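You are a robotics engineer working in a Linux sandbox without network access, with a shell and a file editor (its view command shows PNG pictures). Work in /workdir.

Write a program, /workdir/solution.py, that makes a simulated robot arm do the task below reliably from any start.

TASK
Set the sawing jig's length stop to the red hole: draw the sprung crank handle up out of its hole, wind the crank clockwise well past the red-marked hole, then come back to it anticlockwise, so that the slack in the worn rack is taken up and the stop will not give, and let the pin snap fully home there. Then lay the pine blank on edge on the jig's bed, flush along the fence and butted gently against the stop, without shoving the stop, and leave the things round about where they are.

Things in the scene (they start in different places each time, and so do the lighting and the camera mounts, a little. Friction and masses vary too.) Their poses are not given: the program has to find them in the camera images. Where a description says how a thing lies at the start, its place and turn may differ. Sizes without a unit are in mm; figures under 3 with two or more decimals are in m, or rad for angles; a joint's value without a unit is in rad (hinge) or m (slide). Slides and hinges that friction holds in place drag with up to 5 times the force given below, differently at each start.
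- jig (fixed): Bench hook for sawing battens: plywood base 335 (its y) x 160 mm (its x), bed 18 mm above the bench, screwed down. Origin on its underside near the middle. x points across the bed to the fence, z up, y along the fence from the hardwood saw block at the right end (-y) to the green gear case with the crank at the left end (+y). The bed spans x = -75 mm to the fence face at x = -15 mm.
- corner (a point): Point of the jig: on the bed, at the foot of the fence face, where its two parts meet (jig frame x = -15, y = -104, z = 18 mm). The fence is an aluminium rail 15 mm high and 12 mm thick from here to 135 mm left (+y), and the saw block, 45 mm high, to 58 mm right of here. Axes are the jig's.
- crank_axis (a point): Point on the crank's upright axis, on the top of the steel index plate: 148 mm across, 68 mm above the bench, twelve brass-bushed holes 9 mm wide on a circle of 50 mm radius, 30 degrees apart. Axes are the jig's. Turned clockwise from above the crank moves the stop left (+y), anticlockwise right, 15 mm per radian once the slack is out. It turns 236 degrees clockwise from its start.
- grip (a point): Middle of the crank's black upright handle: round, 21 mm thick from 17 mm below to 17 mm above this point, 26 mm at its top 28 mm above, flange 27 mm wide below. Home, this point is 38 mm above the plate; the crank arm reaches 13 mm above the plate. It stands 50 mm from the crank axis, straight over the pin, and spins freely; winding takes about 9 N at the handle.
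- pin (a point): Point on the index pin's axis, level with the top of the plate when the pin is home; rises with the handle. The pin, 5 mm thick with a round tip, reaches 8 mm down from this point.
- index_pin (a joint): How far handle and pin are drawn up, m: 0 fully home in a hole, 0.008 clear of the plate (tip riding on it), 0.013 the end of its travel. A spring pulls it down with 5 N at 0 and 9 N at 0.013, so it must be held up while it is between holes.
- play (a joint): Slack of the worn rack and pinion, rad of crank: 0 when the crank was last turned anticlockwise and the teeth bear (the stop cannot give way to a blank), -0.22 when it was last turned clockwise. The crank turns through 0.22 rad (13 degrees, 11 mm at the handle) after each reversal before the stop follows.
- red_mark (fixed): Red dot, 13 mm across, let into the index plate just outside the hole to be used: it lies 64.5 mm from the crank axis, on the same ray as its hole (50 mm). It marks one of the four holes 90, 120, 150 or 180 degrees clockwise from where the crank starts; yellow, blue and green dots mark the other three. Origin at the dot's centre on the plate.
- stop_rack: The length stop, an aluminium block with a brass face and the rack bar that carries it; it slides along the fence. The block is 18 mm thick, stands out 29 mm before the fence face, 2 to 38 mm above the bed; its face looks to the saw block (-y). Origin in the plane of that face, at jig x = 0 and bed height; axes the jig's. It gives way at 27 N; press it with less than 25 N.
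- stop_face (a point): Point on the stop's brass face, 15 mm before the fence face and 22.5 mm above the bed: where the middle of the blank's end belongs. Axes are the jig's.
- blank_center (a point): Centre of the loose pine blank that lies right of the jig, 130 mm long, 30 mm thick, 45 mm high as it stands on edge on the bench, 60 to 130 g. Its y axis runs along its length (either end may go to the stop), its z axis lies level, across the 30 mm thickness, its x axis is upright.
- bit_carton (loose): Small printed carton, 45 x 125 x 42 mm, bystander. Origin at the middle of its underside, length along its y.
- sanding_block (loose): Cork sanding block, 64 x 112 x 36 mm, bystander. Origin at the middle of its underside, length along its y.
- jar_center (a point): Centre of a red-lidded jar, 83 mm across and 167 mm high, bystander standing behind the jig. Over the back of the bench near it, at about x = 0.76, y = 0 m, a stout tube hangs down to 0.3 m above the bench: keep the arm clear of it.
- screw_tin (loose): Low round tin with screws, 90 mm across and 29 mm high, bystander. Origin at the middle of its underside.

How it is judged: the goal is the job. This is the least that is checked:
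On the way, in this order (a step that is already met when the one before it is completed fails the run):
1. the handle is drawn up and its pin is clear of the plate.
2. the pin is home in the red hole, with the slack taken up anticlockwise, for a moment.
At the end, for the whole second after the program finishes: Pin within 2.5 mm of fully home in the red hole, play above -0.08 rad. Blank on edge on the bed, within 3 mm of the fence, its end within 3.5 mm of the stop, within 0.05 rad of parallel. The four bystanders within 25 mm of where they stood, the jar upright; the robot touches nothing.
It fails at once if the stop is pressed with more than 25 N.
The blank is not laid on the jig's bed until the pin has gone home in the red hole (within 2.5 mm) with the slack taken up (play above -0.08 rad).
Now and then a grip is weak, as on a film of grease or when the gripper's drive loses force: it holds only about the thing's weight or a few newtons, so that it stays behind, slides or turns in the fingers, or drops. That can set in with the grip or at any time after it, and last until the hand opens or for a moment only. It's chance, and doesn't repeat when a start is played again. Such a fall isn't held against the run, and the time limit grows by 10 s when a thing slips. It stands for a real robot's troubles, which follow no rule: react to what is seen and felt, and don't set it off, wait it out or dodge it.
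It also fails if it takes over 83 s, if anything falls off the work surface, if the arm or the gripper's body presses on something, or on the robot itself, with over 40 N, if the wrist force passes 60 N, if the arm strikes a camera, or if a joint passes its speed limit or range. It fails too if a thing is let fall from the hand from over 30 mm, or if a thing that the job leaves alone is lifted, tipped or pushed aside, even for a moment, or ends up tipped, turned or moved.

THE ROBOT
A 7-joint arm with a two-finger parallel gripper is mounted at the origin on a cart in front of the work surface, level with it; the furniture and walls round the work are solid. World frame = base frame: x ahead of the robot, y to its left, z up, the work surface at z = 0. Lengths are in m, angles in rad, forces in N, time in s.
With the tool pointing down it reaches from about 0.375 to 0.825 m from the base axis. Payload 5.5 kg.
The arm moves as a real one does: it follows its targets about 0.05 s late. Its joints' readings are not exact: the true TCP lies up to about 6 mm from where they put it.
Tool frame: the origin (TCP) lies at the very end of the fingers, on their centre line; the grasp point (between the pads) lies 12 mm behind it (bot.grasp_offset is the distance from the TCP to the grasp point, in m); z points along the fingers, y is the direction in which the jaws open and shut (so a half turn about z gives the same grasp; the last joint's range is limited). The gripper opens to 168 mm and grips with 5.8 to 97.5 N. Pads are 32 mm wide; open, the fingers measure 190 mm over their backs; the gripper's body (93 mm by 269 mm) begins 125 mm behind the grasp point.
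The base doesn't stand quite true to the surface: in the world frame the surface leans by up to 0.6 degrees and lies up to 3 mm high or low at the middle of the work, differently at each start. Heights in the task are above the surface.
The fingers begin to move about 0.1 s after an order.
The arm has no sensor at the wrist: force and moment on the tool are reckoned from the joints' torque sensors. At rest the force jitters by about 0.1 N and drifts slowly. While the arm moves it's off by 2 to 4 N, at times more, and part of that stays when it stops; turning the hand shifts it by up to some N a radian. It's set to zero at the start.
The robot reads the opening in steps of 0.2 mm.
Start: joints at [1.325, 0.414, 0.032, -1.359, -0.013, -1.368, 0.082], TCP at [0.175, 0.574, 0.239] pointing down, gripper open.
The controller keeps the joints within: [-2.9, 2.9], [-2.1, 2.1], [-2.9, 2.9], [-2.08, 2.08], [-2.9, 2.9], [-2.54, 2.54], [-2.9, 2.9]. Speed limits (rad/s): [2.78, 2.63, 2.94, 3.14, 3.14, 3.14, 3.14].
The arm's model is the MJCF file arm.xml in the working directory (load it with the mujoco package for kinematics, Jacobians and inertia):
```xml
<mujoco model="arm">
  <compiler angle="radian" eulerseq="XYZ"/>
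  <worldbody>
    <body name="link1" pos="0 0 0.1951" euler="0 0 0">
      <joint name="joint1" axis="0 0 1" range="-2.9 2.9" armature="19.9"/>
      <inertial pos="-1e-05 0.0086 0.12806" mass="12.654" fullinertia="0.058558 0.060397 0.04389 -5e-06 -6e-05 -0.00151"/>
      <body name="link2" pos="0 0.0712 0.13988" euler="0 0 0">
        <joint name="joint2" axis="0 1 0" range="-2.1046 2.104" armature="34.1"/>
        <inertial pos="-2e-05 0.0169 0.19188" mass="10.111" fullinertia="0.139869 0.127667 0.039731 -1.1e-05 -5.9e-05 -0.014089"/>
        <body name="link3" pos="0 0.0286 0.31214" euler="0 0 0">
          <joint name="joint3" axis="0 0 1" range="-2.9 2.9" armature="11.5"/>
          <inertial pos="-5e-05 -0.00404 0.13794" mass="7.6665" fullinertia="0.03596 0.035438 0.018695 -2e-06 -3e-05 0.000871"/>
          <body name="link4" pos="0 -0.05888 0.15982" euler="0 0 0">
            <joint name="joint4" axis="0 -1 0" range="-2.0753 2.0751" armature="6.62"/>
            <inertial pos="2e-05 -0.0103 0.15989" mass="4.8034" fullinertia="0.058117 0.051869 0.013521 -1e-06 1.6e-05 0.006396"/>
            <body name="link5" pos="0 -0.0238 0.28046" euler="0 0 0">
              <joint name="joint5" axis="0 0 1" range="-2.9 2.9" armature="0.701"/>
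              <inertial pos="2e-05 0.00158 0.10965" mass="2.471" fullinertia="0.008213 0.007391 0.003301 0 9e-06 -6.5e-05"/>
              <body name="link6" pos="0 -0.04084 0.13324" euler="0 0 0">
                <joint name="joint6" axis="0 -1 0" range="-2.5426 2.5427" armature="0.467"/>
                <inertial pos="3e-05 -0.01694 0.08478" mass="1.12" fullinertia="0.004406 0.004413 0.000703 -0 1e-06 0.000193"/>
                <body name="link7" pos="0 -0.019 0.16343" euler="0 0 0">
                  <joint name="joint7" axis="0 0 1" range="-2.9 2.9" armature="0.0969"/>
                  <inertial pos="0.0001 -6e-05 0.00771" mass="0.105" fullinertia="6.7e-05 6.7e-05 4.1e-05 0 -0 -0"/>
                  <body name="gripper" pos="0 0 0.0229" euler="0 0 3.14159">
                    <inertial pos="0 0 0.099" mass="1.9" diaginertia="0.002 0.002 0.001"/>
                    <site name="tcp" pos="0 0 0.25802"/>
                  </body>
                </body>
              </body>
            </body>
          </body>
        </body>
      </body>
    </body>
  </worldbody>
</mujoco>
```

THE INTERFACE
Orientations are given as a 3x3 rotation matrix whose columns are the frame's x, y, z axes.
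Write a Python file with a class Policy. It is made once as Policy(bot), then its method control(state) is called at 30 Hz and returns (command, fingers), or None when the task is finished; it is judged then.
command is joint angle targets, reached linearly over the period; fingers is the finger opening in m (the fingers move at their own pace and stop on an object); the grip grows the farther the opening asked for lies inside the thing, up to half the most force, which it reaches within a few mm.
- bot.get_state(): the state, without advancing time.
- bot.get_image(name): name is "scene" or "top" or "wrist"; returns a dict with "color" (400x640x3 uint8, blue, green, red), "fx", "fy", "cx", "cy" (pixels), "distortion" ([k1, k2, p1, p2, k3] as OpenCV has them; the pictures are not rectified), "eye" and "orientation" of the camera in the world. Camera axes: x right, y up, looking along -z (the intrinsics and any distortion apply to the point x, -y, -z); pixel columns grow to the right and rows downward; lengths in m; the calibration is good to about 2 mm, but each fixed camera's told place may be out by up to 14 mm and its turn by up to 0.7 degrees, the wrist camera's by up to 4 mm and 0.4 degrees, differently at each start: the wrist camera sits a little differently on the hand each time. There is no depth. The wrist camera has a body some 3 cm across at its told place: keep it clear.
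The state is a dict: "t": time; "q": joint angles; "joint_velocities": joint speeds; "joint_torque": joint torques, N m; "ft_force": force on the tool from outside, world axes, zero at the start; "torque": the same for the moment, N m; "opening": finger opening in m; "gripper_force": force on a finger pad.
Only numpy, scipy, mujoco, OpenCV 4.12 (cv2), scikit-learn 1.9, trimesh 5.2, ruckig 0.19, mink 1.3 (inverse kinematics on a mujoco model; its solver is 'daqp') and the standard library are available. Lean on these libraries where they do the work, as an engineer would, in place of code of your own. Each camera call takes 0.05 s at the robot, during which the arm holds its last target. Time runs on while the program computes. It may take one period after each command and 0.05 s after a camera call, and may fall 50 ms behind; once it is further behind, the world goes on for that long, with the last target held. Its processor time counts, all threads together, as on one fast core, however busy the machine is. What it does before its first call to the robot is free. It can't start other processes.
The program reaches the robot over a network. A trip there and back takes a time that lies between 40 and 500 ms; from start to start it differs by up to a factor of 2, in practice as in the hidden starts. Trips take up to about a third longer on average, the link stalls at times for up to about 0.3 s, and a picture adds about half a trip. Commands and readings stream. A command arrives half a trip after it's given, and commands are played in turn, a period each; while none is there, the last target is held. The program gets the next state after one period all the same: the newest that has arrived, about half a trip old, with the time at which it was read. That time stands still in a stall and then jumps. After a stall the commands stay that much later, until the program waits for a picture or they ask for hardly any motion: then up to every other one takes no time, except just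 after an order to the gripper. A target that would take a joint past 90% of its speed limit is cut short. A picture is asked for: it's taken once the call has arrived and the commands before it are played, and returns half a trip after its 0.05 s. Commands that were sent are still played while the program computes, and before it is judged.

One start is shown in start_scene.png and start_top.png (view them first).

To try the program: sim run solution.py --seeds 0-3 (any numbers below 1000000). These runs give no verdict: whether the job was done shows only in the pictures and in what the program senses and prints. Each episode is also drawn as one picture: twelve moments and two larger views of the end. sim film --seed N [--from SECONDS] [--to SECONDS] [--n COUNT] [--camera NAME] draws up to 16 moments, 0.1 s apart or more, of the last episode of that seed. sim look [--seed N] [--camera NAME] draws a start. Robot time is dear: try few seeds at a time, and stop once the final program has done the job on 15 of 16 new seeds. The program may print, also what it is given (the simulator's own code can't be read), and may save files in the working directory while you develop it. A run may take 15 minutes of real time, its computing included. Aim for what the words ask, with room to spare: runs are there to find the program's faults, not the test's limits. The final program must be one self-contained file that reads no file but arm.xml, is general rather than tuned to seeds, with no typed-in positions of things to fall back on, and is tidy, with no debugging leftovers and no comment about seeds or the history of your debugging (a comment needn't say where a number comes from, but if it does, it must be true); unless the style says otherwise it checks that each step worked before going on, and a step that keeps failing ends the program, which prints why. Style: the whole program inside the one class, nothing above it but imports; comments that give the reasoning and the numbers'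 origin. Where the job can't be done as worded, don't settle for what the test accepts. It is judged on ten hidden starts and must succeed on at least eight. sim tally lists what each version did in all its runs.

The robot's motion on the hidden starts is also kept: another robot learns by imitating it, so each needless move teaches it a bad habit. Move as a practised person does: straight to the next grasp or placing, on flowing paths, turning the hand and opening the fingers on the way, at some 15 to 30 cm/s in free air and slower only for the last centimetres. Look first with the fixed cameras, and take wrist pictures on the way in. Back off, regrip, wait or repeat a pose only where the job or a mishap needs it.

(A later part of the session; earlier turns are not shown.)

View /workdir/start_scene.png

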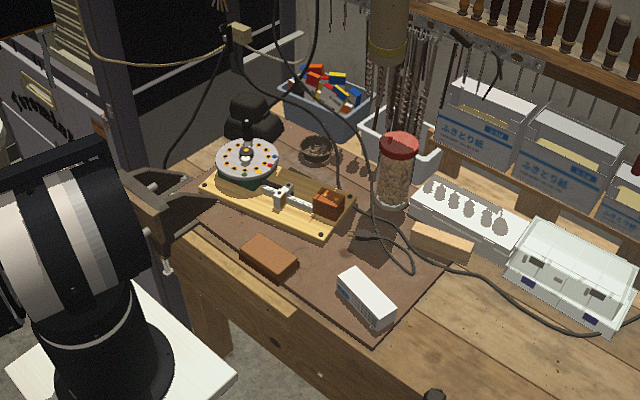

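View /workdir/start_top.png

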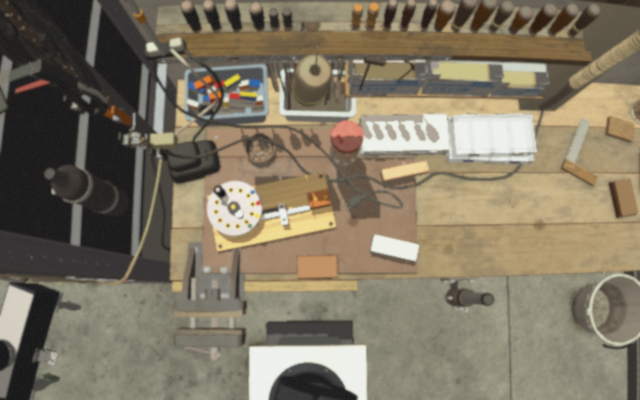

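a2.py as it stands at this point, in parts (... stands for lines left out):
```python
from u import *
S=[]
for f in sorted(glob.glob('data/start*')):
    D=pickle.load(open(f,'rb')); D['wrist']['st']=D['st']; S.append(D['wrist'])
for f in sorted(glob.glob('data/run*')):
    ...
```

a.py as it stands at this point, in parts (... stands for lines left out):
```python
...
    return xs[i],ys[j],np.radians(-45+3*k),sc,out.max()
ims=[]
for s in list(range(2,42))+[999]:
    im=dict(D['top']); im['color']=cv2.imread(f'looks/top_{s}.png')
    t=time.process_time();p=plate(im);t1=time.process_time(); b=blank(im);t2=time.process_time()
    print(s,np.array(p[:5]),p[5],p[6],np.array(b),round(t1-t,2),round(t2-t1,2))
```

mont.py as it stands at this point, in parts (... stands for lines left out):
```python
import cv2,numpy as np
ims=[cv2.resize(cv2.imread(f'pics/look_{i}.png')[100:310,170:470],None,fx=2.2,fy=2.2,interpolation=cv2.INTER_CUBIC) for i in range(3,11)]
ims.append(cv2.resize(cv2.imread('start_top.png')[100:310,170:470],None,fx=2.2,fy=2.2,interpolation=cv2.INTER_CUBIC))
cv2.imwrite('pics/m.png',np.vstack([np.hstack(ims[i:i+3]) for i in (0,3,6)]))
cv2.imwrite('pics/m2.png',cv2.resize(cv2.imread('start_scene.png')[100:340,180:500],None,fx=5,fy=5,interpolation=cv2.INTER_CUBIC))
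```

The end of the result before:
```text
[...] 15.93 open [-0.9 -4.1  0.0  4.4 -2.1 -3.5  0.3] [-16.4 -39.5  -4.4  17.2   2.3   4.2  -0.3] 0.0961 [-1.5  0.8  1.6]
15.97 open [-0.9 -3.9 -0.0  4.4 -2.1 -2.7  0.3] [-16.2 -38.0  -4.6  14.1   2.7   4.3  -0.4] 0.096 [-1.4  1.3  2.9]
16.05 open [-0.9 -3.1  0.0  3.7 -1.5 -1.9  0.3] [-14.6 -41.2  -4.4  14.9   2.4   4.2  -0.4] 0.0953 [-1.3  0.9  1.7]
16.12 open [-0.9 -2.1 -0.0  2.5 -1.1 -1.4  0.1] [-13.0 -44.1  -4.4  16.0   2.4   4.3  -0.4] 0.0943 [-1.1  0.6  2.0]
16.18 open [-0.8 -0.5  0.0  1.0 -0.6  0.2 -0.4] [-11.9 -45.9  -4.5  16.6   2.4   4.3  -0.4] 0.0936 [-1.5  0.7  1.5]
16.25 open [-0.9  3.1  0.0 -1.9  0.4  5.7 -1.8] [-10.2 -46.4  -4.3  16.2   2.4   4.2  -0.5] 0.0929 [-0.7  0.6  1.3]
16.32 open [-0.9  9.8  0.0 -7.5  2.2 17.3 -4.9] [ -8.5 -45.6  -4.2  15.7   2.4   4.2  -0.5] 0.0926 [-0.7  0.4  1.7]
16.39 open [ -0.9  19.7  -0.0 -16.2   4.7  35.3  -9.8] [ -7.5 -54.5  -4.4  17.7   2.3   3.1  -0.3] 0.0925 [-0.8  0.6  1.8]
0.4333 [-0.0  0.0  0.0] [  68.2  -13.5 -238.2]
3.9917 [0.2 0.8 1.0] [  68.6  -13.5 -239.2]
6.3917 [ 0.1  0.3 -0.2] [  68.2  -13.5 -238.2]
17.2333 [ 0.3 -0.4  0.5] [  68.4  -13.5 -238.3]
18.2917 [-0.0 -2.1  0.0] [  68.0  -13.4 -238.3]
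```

```bash
cd /workdir; cat > solution.py <<'E'
import cv2
import mink
import mujoco
import numpy as np
import ruckig
from scipy.ndimage import map_coordinates
from scipy.optimize import least_squares, minimize
from scipy.spatial.transform import Rotation


class Policy:
    """Sets the jig's length stop to the red hole, then lays the blank against it.

    The job is one generator (`job`) that yields a command each period.  The top
    camera says roughly where things are; the wrist camera, calibrated against the
    fingers, says exactly.  A hand pose is (x, y, z, yaw, lean): yaw is the heading
    of the tool's x axis (the camera's side), lean tips the wrist away from that
    heading about the jaw axis, so the pads stay upright.  A jig or blank pose is
    (x, y, z, yaw).  The jig's is that of the crank axis on top of the plate, and
    all points on the jig below are relative to it.
    """

    DT = 1 / 30
    TRIES = 4

    # Jig, from the task's description.
    PLATE_Z = 0.068                     # plate above the bench
    BED_Z = -0.050
    STOP_TOP_Z = -0.012
    CRANK = 0.050
    HOLE_STEP = np.pi / 6
    GRIP_Z = 0.038
    CAP_Z = 0.066                       # top of the handle when the pin is home
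    PIN_CLEAR = 0.008
    PIN_HELD = 0.0105                   # midway between clear and the end of travel
    SLACK = 0.22
    OVERRUN = 2 * SLACK                 # past the red hole; 180 + 25 degrees is within the 236
    # Jig, measured in wrist pictures.
    FIRST_DOT = -np.pi / 3              # the other three follow clockwise
    FENCE_X = -0.040
    SAW_BLOCK_Y = -0.197
    STOP_SCREWS_X = (-0.056, -0.020)    # on top of the stop, midway through its 18 mm

    BLANK = np.array([0.130, 0.030, 0.045])

    # Hand.  The pad's green block and the edge of the view are measured in wrist pictures.
    PAD = (0.0146, 0.0025, 0.0443)      # half width, thickness, length
    FINGER_HALF_WIDTH = 0.016
    BODY = np.array([0.0465, 0.1345, 0.137])    # half width, half length, start behind the TCP
    CAMERA = (0.068, 0.238)             # beside and behind the TCP
    VIEW_EDGE = 0.42                    # angle from the tool axis at which the body cuts the view

    # A tall cabinet stands left of the bench (corner near x = 0.33, y = 0.41) with a
    # grease gun on its side.  The hand comes round it by this point, and at the
    # crank it leans so that the wrist housing stays 9 cm farther from the gun.
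    ROUND_CABINET = (0.14, 0.30, 0.24)
    CRANK_LEAN = 0.21

    def __init__(self, bot):
        self.bot = bot
        model = mujoco.MjModel.from_xml_path("arm.xml")
        self.target, self.actual = mink.Configuration(model), mink.Configuration(model)
        self.reach = mink.FrameTask("tcp", "site", position_cost=1.0, orientation_cost=0.5)
        # Holding joint 3 settles the redundancy and keeps the elbow up.
        self.elbow = mink.PostureTask(model, cost=[0, 0, 0.02, 0, 0, 0, 0])
        self.limits = [mink.ConfigurationLimit(model)]
        self.mount = np.zeros(4)
        self.pose = None
        self.steps = self.job()

    def control(self, state):
        self.sense(state)
        try:
            return next(self.steps, None)
        except RuntimeError as why:
            self.say(f"giving up: {why}")
            return None

    def sense(self, state):
        self.state = state
        self.actual.update(state["q"])
        hand = self.actual.get_transform_frame_to_world("tcp", "site")
        self.tcp, self.axes = hand.translation(), hand.rotation().as_matrix()
        self.force = np.asarray(state["ft_force"])

    def say(self, text):
        print(f"{self.state['t']:5.1f} s  {text}")

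    # ------------------------------------------------------------------ the job

    def job(self):
        self.target.update(self.state["q"])
        self.elbow.set_target(self.state["q"])
        self.pose = np.r_[self.tcp, np.arctan2(self.axes[1, 0], self.axes[0, 0]), 0.0]
        self.fingers = self.state["opening"]

        top = self.look("top")
        self.jig, red = self.spot_jig(top)
        blank, jar, rough = self.spot_blank(top), self.spot_jar(top), self.jig.copy()
        self.calibrate(self.look("wrist"))

        yield from self.set_stop(red)
        # The top camera is out by much the same amount all over the bench.
        shift = (self.jig - rough)[:3]
        self.jar = jar + shift
        yield from self.lay_blank(blank + np.r_[shift, 0])
        self.say("done")

    # ---------------------------------------------------------------- the crank

    def set_stop(self, red):
        """Winds past the hole at angle `red` (jig frame) and back into it."""
        yaw = self.pose[3]
        above = self.CAP_Z + 0.032
        # Between the axis and the handle, and a little right, the whole plate is in view.
        start = self.FIRST_DOT + 3 * self.HOLE_STEP
        view = self.on_jig(0.025 * self.heading(start) + [0, -0.012, above])
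        self.fingers = 0.110
        yield from self.move((np.r_[self.ROUND_CABINET, yaw, 0], 0.30, 0.7),
                             (np.r_[view, yaw, self.CRANK_LEAN], 0.30, 0))
        angle = self.see_crank(self.look("wrist"))

        for _ in range(self.TRIES + 1):
            wound = yield from self.turn_crank(angle, red)
            yield from self.release(0.070)
            # The stop's side of the plate is on the way to the blank, and shows both.
            view = self.on_jig([self.FENCE_X, -0.110, above]) if wound else \
                np.r_[self.pose[:2], self.jig[2] + above]
            clear = np.r_[self.pose[:2], self.jig[2] + above, self.pose[3:]]
            yield from self.move((clear, 0.20, 0.3), (np.r_[view, self.pose[3:]], 0.25, 0))
            picture = self.look("wrist")
            angle = self.see_crank(picture)
            # Within the hole's 2 mm of clearance nothing holds the sprung pin up.
            if wound and abs(angle - red) * self.CRANK < 0.002:
                self.stop_y = self.see_stop(picture)
                self.say(f"pin home, {(angle - red) * self.CRANK * 1e3:+.1f} mm from the "
                         f"red hole's centre; stop {(self.stop_y - self.SAW_BLOCK_Y) * 1e3:.1f} mm "
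                         "from the saw block")
                return
            self.say("the pin is not in the red hole: taking the handle again")
        raise RuntimeError("the crank could not be set to the red hole")

    def turn_crank(self, angle, red):
        """Takes the handle at `angle` and brings it, still held, over the red hole."""
        to_hole = angle - self.HOLE_STEP * round(angle / self.HOLE_STEP)
        raised = 0.0 if abs(to_hole) * self.CRANK < 0.003 else self.PIN_CLEAR
        handle = self.on_jig(self.CRANK * self.heading(angle))
        grasp = handle + [0, 0, self.GRIP_Z + raised - self.bot.grasp_offset]
        self.fingers = 0.050
        yield from self.move((np.r_[handle + [0, 0, self.CAP_Z + 0.018], self.pose[3:]], 0.20, 0.3),
                             (np.r_[grasp, self.pose[3:]], 0.12, 0))
        if not (yield from self.grip(0.026)):
            self.say("no firm hold of the handle")
            return False

        # From here the hand only has to repeat the handle's circle, wherever in the
        # pads the handle lies.
        self.centre = self.pose[:3] - self.CRANK * self.heading(self.jig[3] + angle)
        self.centre[2] = self.tcp[2] + self.PIN_HELD - raised
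        self.height, self.angle = self.centre[2], angle
        if not (yield from self.draw_pin()):
            self.say("the handle did not come up")
            return False
        if angle > red - 0.75 * self.OVERRUN:
            if not (yield from self.wind(red - self.OVERRUN, 0.040, 0.25 * self.OVERRUN)):
                return False

        # The arm gives under the drag, so the handle stops short of the target.
        # Look, and go on by what is missing.
        goal = red
        for _ in range(self.TRIES):
            if not (yield from self.wind(goal, 0.030)):
                return False
            missing = red - self.see_crank(self.look("wrist"), self.PIN_HELD)
            if missing * self.CRANK < 0.001:
                # Backing up more than the pin's clearance would let the slack out again.
                return missing * self.CRANK > -0.002
            if missing > self.OVERRUN / 2:
                break
            goal += missing
        self.say("the handle does not follow the hand")
        return False

    def draw_pin(self):
        """Lifts the handle; true once it is up and its spring is felt."""
        up = np.r_[self.pose[:2], self.height, self.pose[3:]]
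        yield from self.move((up, 0.025, 0), until=lambda: self.felt()[2] < -20)
        yield from self.hold(1.5, until=lambda: self.tcp[2] > self.height - 0.0015
                             or self.felt()[2] < -20 or not self.holding())
        return self.holding() and self.felt()[2] < -3

    def wind(self, goal, speed, spare=None):
        """Carries the handle round to `goal`; false if it is lost or jams.

        With `spare`, the handle itself must come that near to the goal.
        """
        way, rate, pull, stuck = np.sign(goal - self.angle), 0.0, -self.felt()[2], 0.0
        while True:
            spoke = self.tcp - self.centre
            lead = way * self.wrap(self.angle + self.jig[3] - np.arctan2(spoke[1], spoke[0]))
            left = way * (goal - self.angle)
            if spare is not None:
                left = max(left, left + lead - spare - rate / self.CRANK * 0.5)
            if left < 1e-4:
                return True
            felt = self.felt()
            pull += 0.3 * (-felt[2] - pull)
            if not self.holding() or pull < 2.0:
                trouble = "the handle slipped"
            elif np.linalg.norm(felt) > 50 or stuck > 1.5:
                trouble = "the crank jams"
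            else:
                trouble = None
            if trouble:
                self.say(trouble)
                self.pose[:2] = self.tcp[:2]
                return False

            # Sideways the arm gives about 3.5 N/mm.  Never being more than 13 mm ahead
            # of the last reading keeps the force under 50 N if the pin falls into a hole.
            room = max(0.013 - lead * self.CRANK, 0)
            rate = min(speed, rate + 0.2 * self.DT, room / 0.08, np.sqrt(0.4 * left * self.CRANK))
            stuck = stuck + self.DT if room < 0.0003 else 0.0
            self.angle += way * min(rate * self.DT / self.CRANK, left)

            # Yield along the crank arm, beyond the force reading's error of some 3 N.
            outward = self.heading(np.arctan2(spoke[1], spoke[0]))
            radial = felt @ outward
            self.centre += outward * (radial - np.clip(radial, -3, 3)) * 0.0003 * self.DT
            # Joint friction lets the hand wander a few mm in height: steer it back, and
            # give way if it pulls on the end of the pin's travel (the spring is 9 N at most).
            self.height -= np.clip(pull - 13, 0, 10) * 0.0003 * self.DT
            self.centre[2] += (self.height - self.tcp[2]) * 1.0 * self.DT
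            place = self.centre + self.CRANK * self.heading(self.jig[3] + self.angle)
            yield self.send(np.r_[place, self.pose[3:]])

    # ---------------------------------------------------------------- the blank

    def lay_blank(self, blank):
        for _ in range(self.TRIES):
            blank = yield from self.approach_blank(blank)
            if not (yield from self.take_blank(blank)):
                raise RuntimeError("no hold")
            if not (yield from self.carry_blank()):
                raise RuntimeError("lost")
            yield from self.seat_blank()
            yield from self.release(0.050)
            yield from self.move((self.pose + [0, 0, 0.07, 0, 0], 0.20, 0))
            if self.check_blank(self.look("wrist")):
                return
            raise RuntimeError("check")
        raise RuntimeError("the blank could not be laid against the stop")

    def grasp_pose(self, blank):
        """Hand pose on the blank (pose of its top face) that also suits the jig.

        The rear finger must come down left of the saw block, which may move the
        grasp towards the stop's end; the hand leans as far as it takes to keep
        its body 15 mm from the jar's lid.
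        """
        rim = self.jar + 0.0415 * self.heading(np.arange(0, 2 * np.pi, 0.2))
        for lean in np.arange(0, 0.61, 0.05):
            # The pad's low corner goes 21 mm down the blank: 9 mm above the fence.
            depth = 0.021 - self.FINGER_HALF_WIDTH * np.sin(lean)
            behind = self.FINGER_HALF_WIDTH / np.cos(lean) + depth * np.tan(lean)
            along = max(0, self.SAW_BLOCK_Y + 0.012 + behind - self.stop_y + self.BLANK[0] / 2)
            pose = np.r_[blank[:3] + along * self.heading(blank[3]) - [0, 0, depth], blank[3], lean]
            local = (rim - pose[:3]) @ self.frame(pose)
            outside = np.c_[np.abs(local[:, :2]) - self.BODY[:2], local[:, 2] + self.BODY[2]]
            if np.linalg.norm(np.maximum(outside, 0), axis=1).min() > 0.015:
                break
        return pose

    def approach_blank(self, blank):
        """Goes to where the camera sees the whole blank, and measures it."""
        lean, rise = self.grasp_pose(blank)[4], 0.075
        beside, behind = self.CAMERA
        camera_along = beside * np.cos(lean) - behind * np.sin(lean)
        camera_up = beside * np.sin(lean) + behind * np.cos(lean) + rise
        along = camera_up * np.tan(self.VIEW_EDGE - lean) - camera_along - self.BLANK[0] / 2 - 0.012
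        view = np.r_[blank[:3] + along * self.heading(blank[3]) + [0, 0, rise], blank[3], lean]
        yield from self.move(*self.past_jar(self.pose, view), (view, 0.30, 0))
        found = self.see_blank(self.look("wrist"), blank)
        if found is None:
            raise RuntimeError("the blank is not where the top camera showed it")
        return found

    def past_jar(self, start, end):
        """A leg that bows the path round the front of the jar, if the fingers need one."""
        if (start[1] - self.jar[1]) * (end[1] - self.jar[1]) >= 0:
            return []
        via = start + (end - start) * (self.jar[1] - start[1]) / (end[1] - start[1])
        if via[0] < self.jar[0] - 0.11:
            return []
        via[0] = self.jar[0] - 0.12
        return [(via, 0.28, 0.55)]

    def take_blank(self, blank):
        grasp = self.grasp_pose(blank)
        self.fingers = 0.050
        over = grasp.copy()
        over[:3] -= 0.045 * self.frame(grasp)[:, 2]
        yield from self.move((over, 0.20, 0.3), (grasp, 0.12, 0))
        if not (yield from self.grip(self.BLANK[1])):
            return False
        # Where the TCP lies from the middle of the blank's top face.
        self.along = (self.tcp - blank[:3]) @ self.heading(blank[3])
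        self.depth = blank[2] - self.tcp[2]
        return True

    def seated_pose(self, off_fence=0.0, off_stop=0.0, off_bed=0.0):
        length, thickness, height = self.BLANK
        place = [self.FENCE_X - thickness / 2 - off_fence,
                 self.stop_y - length / 2 + self.along - off_stop,
                 self.BED_Z + height - self.depth + off_bed]
        return np.r_[self.on_jig(place), self.jig[3] + np.pi / 2, self.pose[4]]

    def carry_blank(self):
        """Brings the blank over its place, 15 mm above the saw block; false if it is lost."""
        hover = self.seated_pose(0.005, 0.006, 0.060)
        up = np.r_[self.pose[:2], hover[2], self.pose[3:]]
        return not (yield from self.move((up, 0.20, 0.35), *self.past_jar(up, hover), (hover, 0.25, 0),
                                         until=lambda: not self.holding()))

    def seat_blank(self):
        slid = self.see_blank_in_hand(self.look("wrist"))
        yield from self.move((self.seated_pose(0.005, 0.006, 0.005), 0.12, 0.2),
                             (self.seated_pose(-0.0008, 0.003, 0.003), 0.02, 0))
        # In a light grip the blank slides in the pads long before the stop's 25 N.
        self.fingers = self.BLANK[1] - 0.0008
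        yield from self.press(self.heading(self.jig[3] + np.pi / 2), 0.003, 0.008)
        yield from self.press(np.array([0, 0, -1.0]), 0.003, 0.008)

    def press(self, way, gap, most):
        """Creeps along `way`, where contact is expected after `gap`; true if it is felt."""
        start, before = self.pose.copy(), self.force
        resists = lambda: (before - self.force) @ way
        return (yield from self.move(
            (start + np.r_[way * most, 0, 0], 0.008, 0),
            until=lambda: resists() > (4 if (self.pose - start)[:3] @ way > gap else 10))) \
            or (yield from self.hold(0.5, until=lambda: resists() > 4))

    # ------------------------------------------------------------------- motion

    def grip(self, width):
        """Closes on a thing `width` thick; true if it is held with the full force."""
        self.fingers = width - 0.008
        self.idle = self.force
        for _ in range(round(1.5 / self.DT)):
            if self.state["gripper_force"] > 30:
                break
            if self.state["gripper_force"] == 0:
                self.idle = self.force      # the reading's offset in this pose
            yield self.send(self.pose)
        self.width = width
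        return self.holding()

    def holding(self):
        # The pads sink in by up to 2 mm under the full grip of 49 N.
        return self.state["gripper_force"] > 20 and abs(self.state["opening"] - self.width + 0.001) < 0.0025

    def felt(self):
        return self.force - self.idle

    def release(self, opening):
        self.fingers = opening
        yield from self.hold(1.5, until=lambda: self.state["opening"] > self.width + 0.004)

    def hold(self, seconds, until):
        for _ in range(round(seconds / self.DT)):
            if until():
                return True
            yield self.send(self.pose)
        return until()

    def move(self, *legs, until=lambda: False):
        """Runs legs of (pose, speed, overlap); true if `until` cut them short.

        Each leg is a straight, jerk-limited move.  The next one starts `overlap`
        seconds before it ends and is added to it, which rounds the corner.
        """
        start, corner, begin, end, parts = self.pose.copy(), self.pose, 0.0, 0.0, []
        for goal, speed, overlap in legs:
            step = goal - corner
            # A radian of turn counts as 0.25 m of travel.
            length = max(np.linalg.norm(step[:3]), 0.25 * np.abs(step[3:]).max(), 1e-5)
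            wish, profile = ruckig.InputParameter(1), ruckig.Trajectory(1)
            wish.target_position, wish.max_velocity = [length], [speed]
            wish.max_acceleration, wish.max_jerk = [0.8], [4.0]
            ruckig.Ruckig(1).calculate(wish, profile)
            parts.append((begin, profile, step / length))
            end = max(end, begin + profile.duration)
            begin += max(profile.duration - overlap, 0)
            corner = goal
        for t in np.arange(self.DT, end + self.DT, self.DT):
            if until():
                return True
            yield self.send(start + sum(way * profile.at_time(np.clip(t - t0, 0, profile.duration))[0][0]
                                        for t0, profile, way in parts))
        return False

    def send(self, pose):
        self.pose = np.array(pose)
        self.reach.set_target(mink.SE3.from_rotation_and_translation(
            mink.SO3.from_matrix(self.frame(pose)), self.pose[:3]))
        for _ in range(2):
            change = mink.solve_ik(self.target, [self.reach, self.elbow], 1.0, "daqp", 1e-8, limits=self.limits)
            self.target.integrate_inplace(change, 1.0)
        return self.target.q.copy(), self.fingers

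    # ----------------------------------------------------------------- geometry

    @staticmethod
    def frame(pose):
        return Rotation.from_euler("ZYX", [pose[3], -pose[4], np.pi]).as_matrix()

    @staticmethod
    def heading(angle):
        return np.stack([np.cos(angle), np.sin(angle), np.zeros_like(angle)], axis=-1)

    @staticmethod
    def wrap(angle):
        return (angle + np.pi) % (2 * np.pi) - np.pi

    def on_jig(self, points, jig=None):
        jig = self.jig if jig is None else jig
        return jig[:3] + np.asarray(points) @ Rotation.from_euler("z", jig[3]).as_matrix().T

    def off_jig(self, points):
        return (points - self.jig[:3]) @ Rotation.from_euler("z", self.jig[3]).as_matrix()

    # ------------------------------------------------------------------ cameras

    def look(self, name):
        picture = dict(self.bot.get_image(name))
        self.sense(self.bot.get_state())
        # In logarithms a shadow changes neither contrasts nor colour differences.
        picture["log"] = np.log(picture["color"].astype(np.float32) + 8)
        return self.remount(picture, self.mount) if name == "wrist" else picture

    def remount(self, picture, mount):
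        """The wrist camera shifted (mm) and turned about the tool axis (0.01 rad) on the hand."""
        turn = Rotation.from_rotvec(self.axes[:, 2] * mount[3] * 0.01).as_matrix()
        return dict(picture, eye=picture["eye"] + self.axes @ mount[:3] * 1e-3,
                    orientation=turn @ picture["orientation"])

    @staticmethod
    def project(picture, points):
        local = (points - picture["eye"]) @ picture["orientation"]
        x, y = local[..., 0] / -local[..., 2], local[..., 1] / local[..., 2]
        k1, k2, p1, p2, k3 = picture["distortion"]
        r2 = x * x + y * y
        radial = 1 + r2 * (k1 + r2 * (k2 + r2 * k3))
        u = x * radial + 2 * p1 * x * y + p2 * (r2 + 2 * x * x)
        v = y * radial + 2 * p2 * x * y + p1 * (r2 + 2 * y * y)
        return np.stack([picture["fx"] * u + picture["cx"], picture["fy"] * v + picture["cy"]], axis=-1)

    def sample(self, picture, points):
        """Log colours (blue, green, red) at a 2-D array of world points."""
        pixels = self.project(picture, points).astype(np.float32)
        return cv2.remap(picture["log"], pixels, None, cv2.INTER_LINEAR, borderMode=cv2.BORDER_REPLICATE)

    def plan(self, picture, centre, half_x, half_y, step):
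        """A level patch of the world as seen from straight above: its points and log colours."""
        nx, ny = round(half_x / step), round(half_y / step)
        points = centre + step * np.moveaxis(np.mgrid[-nx:nx + 1, -ny:ny + 1, :1], 0, -1)[:, :, 0]
        return points, self.sample(picture, points)

    @staticmethod
    def blur(image, sigma):
        return cv2.GaussianBlur(image, (0, 0), sigma)

    @staticmethod
    def peak(score):
        return np.unravel_index(score.argmax(), score.shape)

    def edge_steps(self, image, outline, count):
        """Inside minus outside, a pixel to each side, at `count` places on each side of a convex outline."""
        sides = np.roll(outline, -1, axis=0) - outline
        normals = sides[:, ::-1] * [1, -1] / np.linalg.norm(sides, axis=1, keepdims=True)
        normals *= np.sign(np.sum((outline - outline.mean(0)) * normals, axis=1, keepdims=True))
        places = outline[:, None] + sides[:, None] * np.linspace(0.08, 0.92, count)[:, None]
        pairs = np.stack([places - normals[:, None], places + normals[:, None]])
        values = np.stack([map_coordinates(channel, (pairs[..., 1], pairs[..., 0]), order=1, mode="nearest")
                           for channel in image], axis=-1)
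        return values[0] - values[1]

    def calibrate(self, picture):
        """Finds how the wrist camera really sits, from the outlines of the two green pads."""
        log = picture["log"]
        green = self.blur(np.clip(log[..., 1] - np.maximum(log[..., 0], log[..., 2]), 0, 0.07), 1)
        half, thick, length = self.PAD
        face = self.state["opening"] / 2
        pad = np.array([[-half, face, 0], [half, face, 0], [half, face + thick, 0], [half, face + thick, -length],
                        [-half, face + thick, -length], [-half, face, -length]])
        pads = self.tcp + np.stack([pad, pad * [1, -1, 1]]) @ self.axes.T
        weights = np.array([6, 1, 5, 6, 0, 4]) / 22      # about the sides' lengths in view

        def misfit(mount):
            outlines = self.project(self.remount(picture, mount), pads)
            return -sum(self.edge_steps([green], outline, 14).mean((1, 2)) @ weights for outline in outlines)

        shifts = np.arange(-7, 8, 2.0)
        first = min((np.array([x, y, 0, 0]) for x in shifts for y in shifts), key=misfit)
        self.mount = self.descend(misfit, first, [1, 1, 2, 0.3])
        self.say(f"mount {self.mount} {misfit(self.mount)}")

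    @staticmethod
    def descend(misfit, first, steps):
        steps = np.asarray(steps, float)
        simplex = np.vstack([np.zeros(len(steps)), np.eye(len(steps))])
        best = minimize(lambda x: misfit(first + x * steps), simplex[0], method="Nelder-Mead",
                        options=dict(initial_simplex=simplex, xatol=0.03, fatol=1.0, maxfev=250))
        return first + best.x * steps

    # ------------------------------------------------------------ seeing the jig

    def find_ring(self, picture, centre, half_x, half_y):
        """Centre of the twelve holes, and their angle up to a multiple of 30 degrees."""
        step = 0.002
        points, log = self.plan(picture, centre, half_x + self.CRANK, half_y + self.CRANK, step)
        # Hole and brass bush are both dark in blue; round the ring that is a twelfth harmonic.
        spots = np.clip(self.blur(log[..., 0], 4) - self.blur(log[..., 0], 1.5), -0.15, 0.15)
        x, y = np.mgrid[-30:31, -30:31] * step
        ring = np.exp(-0.5 * ((np.hypot(x, y) - self.CRANK) / 0.003) ** 2 + 12j * np.arctan2(y, x))
        match = cv2.filter2D(spots, -1, ring.real) + 1j * cv2.filter2D(spots, -1, ring.imag)
        edge = round(self.CRANK / step)
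        match, points = match[edge:-edge, edge:-edge], points[edge:-edge, edge:-edge]
        best = self.peak(np.abs(match))
        return points[best], np.angle(match[best]) / 12

    def spot_jig(self, top):
        """Rough pose of the jig, and the red hole's angle on it."""
        # The whole part of the bench that the arm reaches.
        centre, phase = self.find_ring(top, np.array([0.55, 0.0, self.PLATE_Z]), 0.2, 0.35)
        rays = phase - self.HOLE_STEP * np.arange(12)
        dots = centre + 0.0645 * self.heading(rays)
        tint = np.array([self.plan(top, dot, 0.002, 0.002, 0.002)[1].mean((0, 1)) for dot in dots])
        tint -= tint.mean(axis=1, keepdims=True)
        tint -= np.median(tint, axis=0)
        # The four dots are the most colourful run of four, and tell which way the jig faces.
        colourful = np.minimum(np.linalg.norm(tint, axis=1), 0.3)
        first = sum(np.roll(colourful, -k) for k in range(4)).argmax()
        redness = np.roll(tint[:, 2] - tint[:, 1], -first)[:4]
        if redness.max() < 0.25:
            raise RuntimeError("no index plate with a red dot in the top picture")
        return (np.r_[centre, self.wrap(rays[first] - self.FIRST_DOT)],
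                self.FIRST_DOT - self.HOLE_STEP * redness.argmax())

    def find_disc(self, picture, place, radii, reach):
        """A dark disc in a light ring within `reach` of `place`: its centre and match (-1 to 1)."""
        step, (inner, outer) = 0.0005, radii
        size = round(outer / step)
        radius = np.hypot(*np.mgrid[-size:size + 1, -size:size + 1]) * step
        core = 1 / (1 + np.exp((radius - inner) / 0.0003))
        ring = (1 - core) / (1 + np.exp((radius - outer) / 0.0003))
        template = (ring / ring.sum() - core / core.sum()).astype(np.float32)
        points, log = self.plan(picture, place, reach + outer, reach + outer, step)
        match = cv2.matchTemplate(np.ascontiguousarray(log[..., 2]), template, cv2.TM_CCOEFF_NORMED)
        i, j = np.add(self.peak(match[1:-1, 1:-1]), 1)
        vertex = lambda a, b, c: np.clip(0.5 * (a - c) / min(a - 2 * b + c, -1e-6), -1, 1)
        fine = [vertex(*match[i - 1:i + 2, j]), vertex(*match[i, j - 1:j + 2]), 0]
        return points[i + size, j + size] + step * np.array(fine), match[i, j]

    def see_jig(self, picture, reach):
        """Refits the jig's pose to the holes in a wrist picture; true if enough are seen."""
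        holes = self.CRANK * self.heading(self.HOLE_STEP * np.arange(12))
        found = [self.find_disc(picture, hole, (0.0044, 0.0065), reach) for hole in self.on_jig(holes)]
        seen = np.array([match > 0.8 for _, match in found])
        if seen.sum() < 4:
            return False
        pixels = self.project(picture, np.array([place for place, _ in found])[seen])
        # The last pose counts as a weak measurement, for when only a short arc is in view.
        fit = least_squares(lambda jig: np.r_[(self.project(picture, self.on_jig(holes[seen], jig)) - pixels).ravel(),
                                              (jig - self.jig) * [0, 0, 50, 10]],
                            self.jig, loss="soft_l1", f_scale=0.3, x_scale=[1, 1, 1, 20])
        self.jig = fit.x
        self.say(f"jig {self.jig} {seen.sum()} {np.abs(fit.fun).max():.2f}")
        return True

    def see_crank(self, picture, lifted=0.0):
        """The crank's angle on the jig, from the white cap on the black handle."""
        if not lifted:
            self.jig[:3] = self.find_ring(picture, self.jig[:3], 0.035, 0.035)[0]
        if not self.see_jig(picture, 0.005) and not lifted:
            raise RuntimeError("the wrist camera does not see the index plate")
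        # The crank's travel, with a little to spare: from its start 236 degrees clockwise.
        angles = self.FIRST_DOT + np.radians(np.arange(100, -150, -2.0))
        caps = self.on_jig(self.CRANK * self.heading(angles) + [0, 0, self.CAP_Z + lifted])
        around = self.heading(np.arange(12) * np.pi / 6)
        level = lambda radius: self.sample(picture, caps[:, None] + radius * around).mean(2)
        contrast = level(0.002).mean(1) - np.sort(level(0.009), axis=1)[:, -3]
        negative = dict(picture, log=-picture["log"])
        cap, match = self.find_disc(negative, caps[contrast.argmax()], (0.005, 0.009), 0.004)
        if match < 0.6:
            raise RuntimeError("the wrist camera does not see the handle")
        x, y, _ = self.off_jig(cap)
        self.say(f"cap {np.degrees(np.arctan2(y, x)):.2f} r {np.hypot(x,y)*1e3:.1f} m {match:.2f} c {contrast.max():.2f}")
        return self.wrap(np.arctan2(y, x) + np.pi / 2) - np.pi / 2

    def see_stop(self, picture):
        """Where the stop's face is along the fence, from the two dark screws on top of it."""
        ys = np.arange(self.SAW_BLOCK_Y + 0.060, -0.060, 0.001)
        around = self.heading(np.arange(12) * np.pi / 6)
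        tracks = [self.on_jig([[x, y, self.STOP_TOP_Z] for y in ys]) for x in self.STOP_SCREWS_X]
        level = lambda track, radius: self.sample(picture, track[:, None] + radius * around).mean(2)
        contrast = sum(np.sort(level(track, 0.0065), axis=1)[:, 2] - level(track, 0.002).mean(1) for track in tracks)
        found = [self.find_disc(picture, track[contrast.argmax()], (0.004, 0.0065), 0.003) for track in tracks]
        self.say(f"stop {[(self.off_jig(p)*1e3,m) for p,m in found]}")
        screws = [self.off_jig(place)[1] for place, match in found if match > 0.6]
        if not screws:
            raise RuntimeError("the wrist camera does not see the stop")
        return np.mean(screws) - 0.009

    # ---------------------------------------------------------- seeing the blank

    def spot_jar(self, top):
        """Rough centre of the jar's red lid, behind the jig."""
        step = 0.003
        points, log = self.plan(top, np.r_[self.jig[0] + 0.15, self.jig[1] - 0.2, 0.167], 0.15, 0.25, step)
        # Orange wood has as much green over blue as red over green; the lid has not.
        red = np.clip(log[..., 2] - 2 * log[..., 1] + log[..., 0], 0, 0.3)
        return points[self.peak(self.blur(red, 0.025 / step))]

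    def spot_blank(self, top):
        """Rough pose of the blank's top face: a light, yellowish strip right of the jig."""
        step, best = 0.002, (0.0, None)
        points, log = self.plan(top, np.r_[self.jig[0] - 0.02, self.jig[1] - 0.38, self.BLANK[2]], 0.22, 0.24, step)
        pine = log[..., 1] - log[..., 0] + 0.25 * log.mean(2)
        yellow = (log[..., 1] + log[..., 2]) / 2 - log[..., 0] > 0.15
        allowed = self.off_jig(points)[..., 1] < self.SAW_BLOCK_Y - 0.058 - 0.03
        size = pine.shape[::-1]
        for turn in np.arange(-45, 46, 3.0):
            warp = cv2.getRotationMatrix2D((size[0] / 2, size[1] / 2), turn, 1)
            turned = cv2.warpAffine(pine, warp, size, borderMode=cv2.BORDER_REPLICATE)
            side, end = cv2.blur(turned, (21, 3)), cv2.blur(turned, (3, 11))
            at = lambda image, i, j: np.roll(image, (-i, -j), (0, 1))
            steps = [at(side, 5 * s, j) - at(side, 10 * s, j) for s in (-1, 1) for j in (-21, 0, 21)]
            steps += [at(end, 0, 30 * s) - at(end, 0, 35 * s) for s in (-1, 1)]
            score = np.clip(steps, -0.2, 0.15).mean(0)
            score = cv2.warpAffine(score, warp, size, flags=cv2.WARP_INVERSE_MAP) * yellow * allowed
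            if score.max() > best[0]:
                best = score.max(), np.r_[points[self.peak(score)], np.radians(90 - turn)]
        if best[0] < 0.08:
            raise RuntimeError("no blank in the top picture")
        return best[1]

    def face_score(self, picture, centre, along, across, length=BLANK[0], width=BLANK[1]):
        """How well a rectangle's outline lies on edges in the picture, from 0 to 1."""
        corners = centre + np.array([[-1, -1], [1, -1], [1, 1], [-1, 1]]) @ [along * length / 2, across * width / 2]
        steps = self.edge_steps(picture["smooth"], self.project(picture, corners), 24)
        # Short stretches are judged one by one, as shadows cross the edges, and
        # the root keeps one strong edge from outweighing the rest.
        strength = np.linalg.norm(steps.reshape(4, 6, 4, 3).mean(2), axis=2)
        return np.sqrt(strength / (strength + 0.5)).mean(1)

    def see_blank(self, picture, guess):
        picture["smooth"] = cv2.split(self.blur(picture["log"], 0.7))
        step, best = 0.001, (0.0, None)
        nx, ny = 95, 42
        i, j = np.mgrid[-nx:nx + 1, -ny:ny + 1] * step
        for yaw in guess[3] + np.radians(np.arange(-7, 8, 1.0)):
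            points = guess[:3] + i[..., None] * self.heading(yaw) + j[..., None] * self.heading(yaw + np.pi / 2)
            log = self.sample(picture, points)
            soft = lambda g: (lambda s: np.sqrt(s / (s + 0.5)))(np.linalg.norm(g, axis=2))
            side = cv2.blur(soft(cv2.blur(np.roll(log, 1, 1) - np.roll(log, -1, 1), (1, 15))), (1, 111))
            end = soft(cv2.blur(np.roll(log, 1, 0) - np.roll(log, -1, 0), (24, 1)))
            end = cv2.dilate(end, np.ones((3, 1)))
            score = (np.roll(side, 15, 1) + np.roll(side, -15, 1)) * 0.35 + (np.roll(end, 65, 0) + np.roll(end, -65, 0)) * 0.15
            score, points = score[68:-68, 17:-17], points[68:-68, 17:-17]
            if score.max() > best[0]:
                best = score.max(), np.r_[points[self.peak(score)], yaw]
        first = best[1]
        ray = (first[:3] - picture["eye"]) / (first[2] - picture["eye"][2])
        pose = lambda x: first + np.r_[np.r_[x[:2], 0] + x[2] * ray, x[3]]
        def sides(x):
            p = pose(x)
            return self.face_score(picture, p[:3], self.heading(p[3]), self.heading(p[3] + np.pi / 2))
        x = self.descend(lambda x: -sides(x) @ [0.3, 0.2, 0.3, 0.2] + 0.01 * (x[2] / 0.005) ** 2, np.zeros(4), [0.0007, 0.0007, 0.003, 0.01])
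        self.say(f"blank {pose(x)} guess {guess} sides {sides(x)} {best[0]}")
        return pose(x)

    def see_blank_in_hand(self, picture):
        return 0

    def check_blank(self, picture):
        return True
E
cat > t1.py <<'E'
from pl import *
from solution import Policy
import time
class B:
    grasp_offset=.0115
    def get_image(s,n): return s.im
    def get_state(s): return s.im['st']
def mk():
    b=B(); P=Policy(b)
    def look(im): b.im=im; return P.look(im['name'])
    return P,look
if __name__=='__main__':
  D=pickle.load(open(sorted(glob.glob('data/start*'))[0],'rb')); P,look=mk(); o=[]
  for s in list(range(2,42))+[999]:
    im=dict(D['top'],name='top',st=D['st']); im['color']=cv2.imread(f'looks/top_{s}.png'); t=look(im); t0=time.process_time()
    P.jig,red=P.spot_jig(t); b=P.spot_blank(t); P.jar=P.spot_jar(t); P.stop_y=-.133+.015*(np.pi/6-red); g=P.grasp_pose(b)
    print(s,P.jig,np.degrees(red).round(),b,P.jar,g[4].round(2),((g-np.r_[b,0])[:3]@P.heading(b[3])).round(3),round(time.process_time()-t0,2))
    I=im['color'].copy()
    for p in [P.jar,b[:3]+.065*P.heading(b[3]),b[:3]-.065*P.heading(b[3]),P.on_jig(.0645*P.heading(red))]: cv2.circle(I,tuple(proj(im,p).round().astype(int)),2,(255,0,0),-1)
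    o.append(I[110:280,190:470])
  cv2.imwrite('pics/m.png',np.vstack([np.hstack((o+[o[0]])[i:i+6]) for i in range(0,42,6)]))
  for f in sorted(glob.glob('data/run*')):
    pics=pickle.load(open(f,'rb'))[1]; P,look=mk(); t=look(pics[0]); P.jig,red=P.spot_jig(t); r=P.jig.copy(); b=P.spot_blank(t)
    t0=time.process_time();P.calibrate(look(pics[1]));print(time.process_time()-t0); P.see_crank(look(pics[3])); sh=np.r_[(P.jig-r)[:3],0]; p=look(pics[4]); P.see_jig(p,.005); P.see_stop(p)
  log,pics=load(sorted(glob.glob('data/log*'))[0]); P,look=mk(); t=look(pics[0]); P.jig,red=P.spot_jig(t); P.calibrate(look(pics[1]))
  t0=time.process_time();P.see_crank(look(pics[2]));print(time.process_time()-t0);P.see_crank(look(pics[3]),.001);P.see_crank(look(pics[5]));p=look(pics[6]);P.see_crank(p);P.see_stop(p)
E
python t1.py
```

View /workdir/pics/m.png

```text
2 [ 0.538   0.104   0.068  -0.1943] -90.0 [ 0.612  -0.24    0.045   1.5708] [ 0.658 -0.048  0.167] 0.0 0.0 0.13
3 [0.518  0.136  0.068  0.0357] -90.0 [ 0.442 -0.254  0.045  2.042] [ 0.647 -0.085  0.167] 0.0 0.0 0.12
4 [ 0.52   0.114  0.068 -0.202] -60.0 [ 0.576 -0.25   0.045  2.042] [ 0.631 -0.071  0.167] 0.0 0.005 0.12
5 [ 0.518   0.18    0.068  -0.0931] -120.0 [ 0.432 -0.234  0.045  1.309] [ 0.65  -0.089  0.167] 0.0 0.0 0.13
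6 [ 0.542   0.162   0.068  -0.1028] -120.0 [ 0.582  -0.256   0.045   1.1519] [ 0.662 -0.086  0.167] 0.0 0.0 0.11
7 [ 0.558   0.21    0.068  -0.1412] -120.0 [ 0.488  -0.202   0.045   1.4137] [ 0.663 -0.08   0.167] 0.0 0.0 0.1
8 [0.502  0.206  0.068  0.1485] -120.0 [ 0.426  -0.236   0.045   1.2566] [ 0.646 -0.09   0.167] 0.0 0.0 0.1
9 [0.518  0.162  0.068  0.1846] -60.0 [ 0.588  -0.262   0.045   1.6755] [ 0.656 -0.098  0.167] 0.0 0.005 0.12
10 [ 0.536   0.148   0.068  -0.1707] -90.0 [ 0.586  -0.208   0.045   1.9373] [ 0.638 -0.046  0.167] 0.0 0.0 0.11
11 [ 0.522   0.104   0.068  -0.2648] -120.0 [ 0.42   -0.25    0.045   1.2043] [ 0.63  -0.105  0.167] 0.0 0.0 0.11
12 [ 0.528   0.15    0.068  -0.2109] -120.0 [ 0.534  -0.202   0.045   2.1468] [ 0.651 -0.077  0.167] 0.35 0.0 0.1
13 [ 0.566   0.174   0.068  -0.1184] -60.0 [ 0.622  -0.258   0.045   1.8326] [ 0.668 -0.083  0.167] 0.0 0.005 0.1
14 [0.492  0.118  0.068  0.1629] -120.0 [ 0.59   -0.242   0.045   1.6755] [ 0.633 -0.067  0.167] 0.0 0.0 0.11
15 [ 0.556   0.164   0.068  -0.2419] -90.0 [ 0.58   -0.214   0.045   2.0944] [ 0.655 -0.111  0.167] 0.4 0.005 0.1
16 [ 0.552   0.138   0.068  -0.0959] -120.0 [ 0.422  -0.262   0.045   1.3614] [ 0.66  -0.086  0.167] 0.0 0.0 0.11
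17 [ 0.538   0.126   0.068  -0.0689] -150.0 [ 0.606  -0.262   0.045   1.5184] [ 0.676 -0.071  0.167] 0.0 0.0 0.11
18 [ 0.544   0.146   0.068  -0.2198] -60.0 [ 0.596  -0.272   0.045   1.6755] [ 0.646 -0.078  0.167] 0.0 0.005 0.11
19 [ 0.54    0.186   0.068  -0.2197] -60.0 [ 0.39   -0.196   0.045   1.1519] [ 0.645 -0.098  0.167] 0.0 0.005 0.1
20 [0.524  0.142  0.068  0.0135] -150.0 [ 0.59   -0.244   0.045   1.7279] [ 0.644 -0.064  0.167] 0.0 0.0 0.11
21 [ 0.52    0.106   0.068  -0.2556] -120.0 [ 0.43   -0.23    0.045   1.6755] [ 0.634 -0.094  0.167] 0.0 0.0 0.11
22 [0.502  0.084  0.068  0.0458] -90.0 [ 0.55   -0.26    0.045   1.2043] [ 0.631 -0.095  0.167] 0.0 0.0 0.11
23 [ 0.56    0.13    0.068  -0.2433] -120.0 [ 0.418  -0.188   0.045   1.6232] [ 0.665 -0.028  0.167] 0.0 0.0 0.1
24 [ 0.554   0.11    0.068  -0.0198] -150.0 [ 0.594  -0.276   0.045   1.7279] [ 0.68  -0.069  0.167] 0.0 0.0 0.1
25 [ 0.558   0.126   0.068  -0.1002] -90.0 [ 0.59   -0.244   0.045   1.2043] [ 0.669 -0.074  0.167] 0.0 0.0 0.1
26 [0.516  0.17   0.068  0.0922] -120.0 [ 0.426 -0.212  0.045  2.042] [ 0.645 -0.048  0.167] 0.0 0.0 0.1
27 [ 0.55    0.158   0.068  -0.1333] -120.0 [ 0.576  -0.232   0.045   1.9373] [ 0.655 -0.057  0.167] 0.0 0.0 0.1
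28 [ 0.54    0.152   0.068  -0.2326] -120.0 [ 0.584  -0.232   0.045   1.4137] [ 0.663 -0.087  0.167] 0.0 0.0 0.11
29 [ 0.51    0.138   0.068  -0.1367] -120.0 [ 0.566  -0.264   0.045   1.3614] [ 0.636 -0.08   0.167] 0.0 0.0 0.1
30 [0.534  0.184  0.068  0.0044] -150.0 [ 0.58   -0.242   0.045   1.6232] [ 0.651 -0.103  0.167] 0.0 0.0 0.11
31 [ 0.54    0.128   0.068  -0.0456] -120.0 [ 0.592  -0.24    0.045   1.5708] [ 0.654 -0.09   0.167] 0.0 0.0 0.15
32 [ 0.52    0.142   0.068  -0.1031] -120.0 [ 0.384  -0.238   0.045   1.9373] [ 0.64  -0.073  0.167] 0.0 0.0 0.12
33 [ 0.51    0.1     0.068  -0.1376] -120.0 [ 0.576  -0.278   0.045   1.1519] [ 0.627 -0.091  0.167] 0.0 0.0 0.11
34 [0.526  0.208  0.068  0.0791] -90.0 [ 0.412  -0.222   0.045   1.2566] [ 0.667 -0.088  0.167] 0.0 0.0 0.11
35 [0.526  0.136  0.068  0.0103] -60.0 [ 0.57   -0.216   0.045   1.9897] [ 0.634 -0.058  0.167] 0.0 0.005 0.12
36 [ 0.51    0.13    0.068  -0.0665] -60.0 [ 0.444  -0.236   0.045   1.6232] [ 0.627 -0.079  0.167] 0.0 0.005 0.15
37 [0.52   0.158  0.068  0.0647] -90.0 [ 0.568  -0.242   0.045   1.6755] [ 0.634 -0.087  0.167] 0.0 0.0 0.14
38 [0.51   0.146  0.068  0.0482] -60.0 [ 0.37   -0.188   0.045   1.6232] [ 0.645 -0.105  0.167] 0.0 0.005 0.13
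39 [ 0.546   0.116   0.068  -0.1005] -90.0 [ 0.596  -0.27    0.045   1.3614] [ 0.663 -0.102  0.167] 0.0 0.0 0.13
40 [ 0.54    0.106   0.068  -0.2595] -150.0 [ 0.574  -0.276   0.045   1.4137] [ 0.642 -0.106  0.167] 0.0 0.0 0.13
41 [0.51   0.186  0.068  0.1351] -120.0 [ 0.572  -0.26    0.045   1.6232] [ 0.636 -0.104  0.167] 0.0 0.0 0.12
999 [0.51   0.206  0.068  0.1846] -90.0 [ 0.606  -0.246   0.045   1.7802] [ 0.666 -0.084  0.167] 0.0 0.0 0.12
  0.5 s  mount [-0.3894  3.3371  1.7166  0.408 ] -0.08214583281766283
0.06173243299999953
  4.1 s  jig [ 0.5732  0.1176  0.066  -0.06  ] 8 0.17
  4.1 s  cap 29.11 r 50.5 m 0.85 c 1.50
  6.4 s  jig [ 0.5748  0.1161  0.0685 -0.065 ] 5 0.18
  6.4 s  stop [(array([ -56.0242, -124.1683,  -12.    ]), np.float32(0.85916984)), (array([ -20.1187, -124.167 ,  -12.    ]), np.float32(0.90957135))]
  0.5 s  mount [ 0.47   -0.2339  2.8907  0.3733] -0.08217129365287043
0.08819767199999973
  4.3 s  jig [ 0.5593  0.1301  0.0701 -0.2348] 7 0.13
  4.3 s  cap 28.94 r 50.2 m 0.87 c 1.44
  6.5 s  jig [ 0.5607  0.1288  0.0713 -0.2397] 7 0.25
  6.5 s  stop [(array([ -55.5736, -124.5785,  -12.    ]), np.float32(0.68153965)), (array([ -19.4758, -123.7769,  -12.    ]), np.float32(0.8259441))]
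  0.4 s  mount [-1.7744  4.0942  4.725   0.0389] -0.07004272607578473
  4.0 s  jig [ 0.5821  0.1702  0.0659 -0.223 ] 9 0.10
  4.0 s  cap 29.21 r 49.9 m 0.90 c 0.91
0.03020107800000016
  6.4 s  cap 28.81 r 50.1 m 0.89 c 1.14
 17.2 s  jig [ 0.5825  0.1701  0.0663 -0.2234] 11 0.19
 17.2 s  cap -90.50 r 50.5 m 0.89 c 0.94
 18.3 s  jig [ 0.5829  0.1699  0.0667 -0.2232] 11 0.15
 18.3 s  cap -90.56 r 50.7 m 0.89 c 0.96
 18.3 s  stop [(array([-55.8463, -92.8185, -12.    ]), np.float32(0.9047849)), (array([-18.454 , -92.7509, -12.    ]), np.float32(0.91009706))]
```

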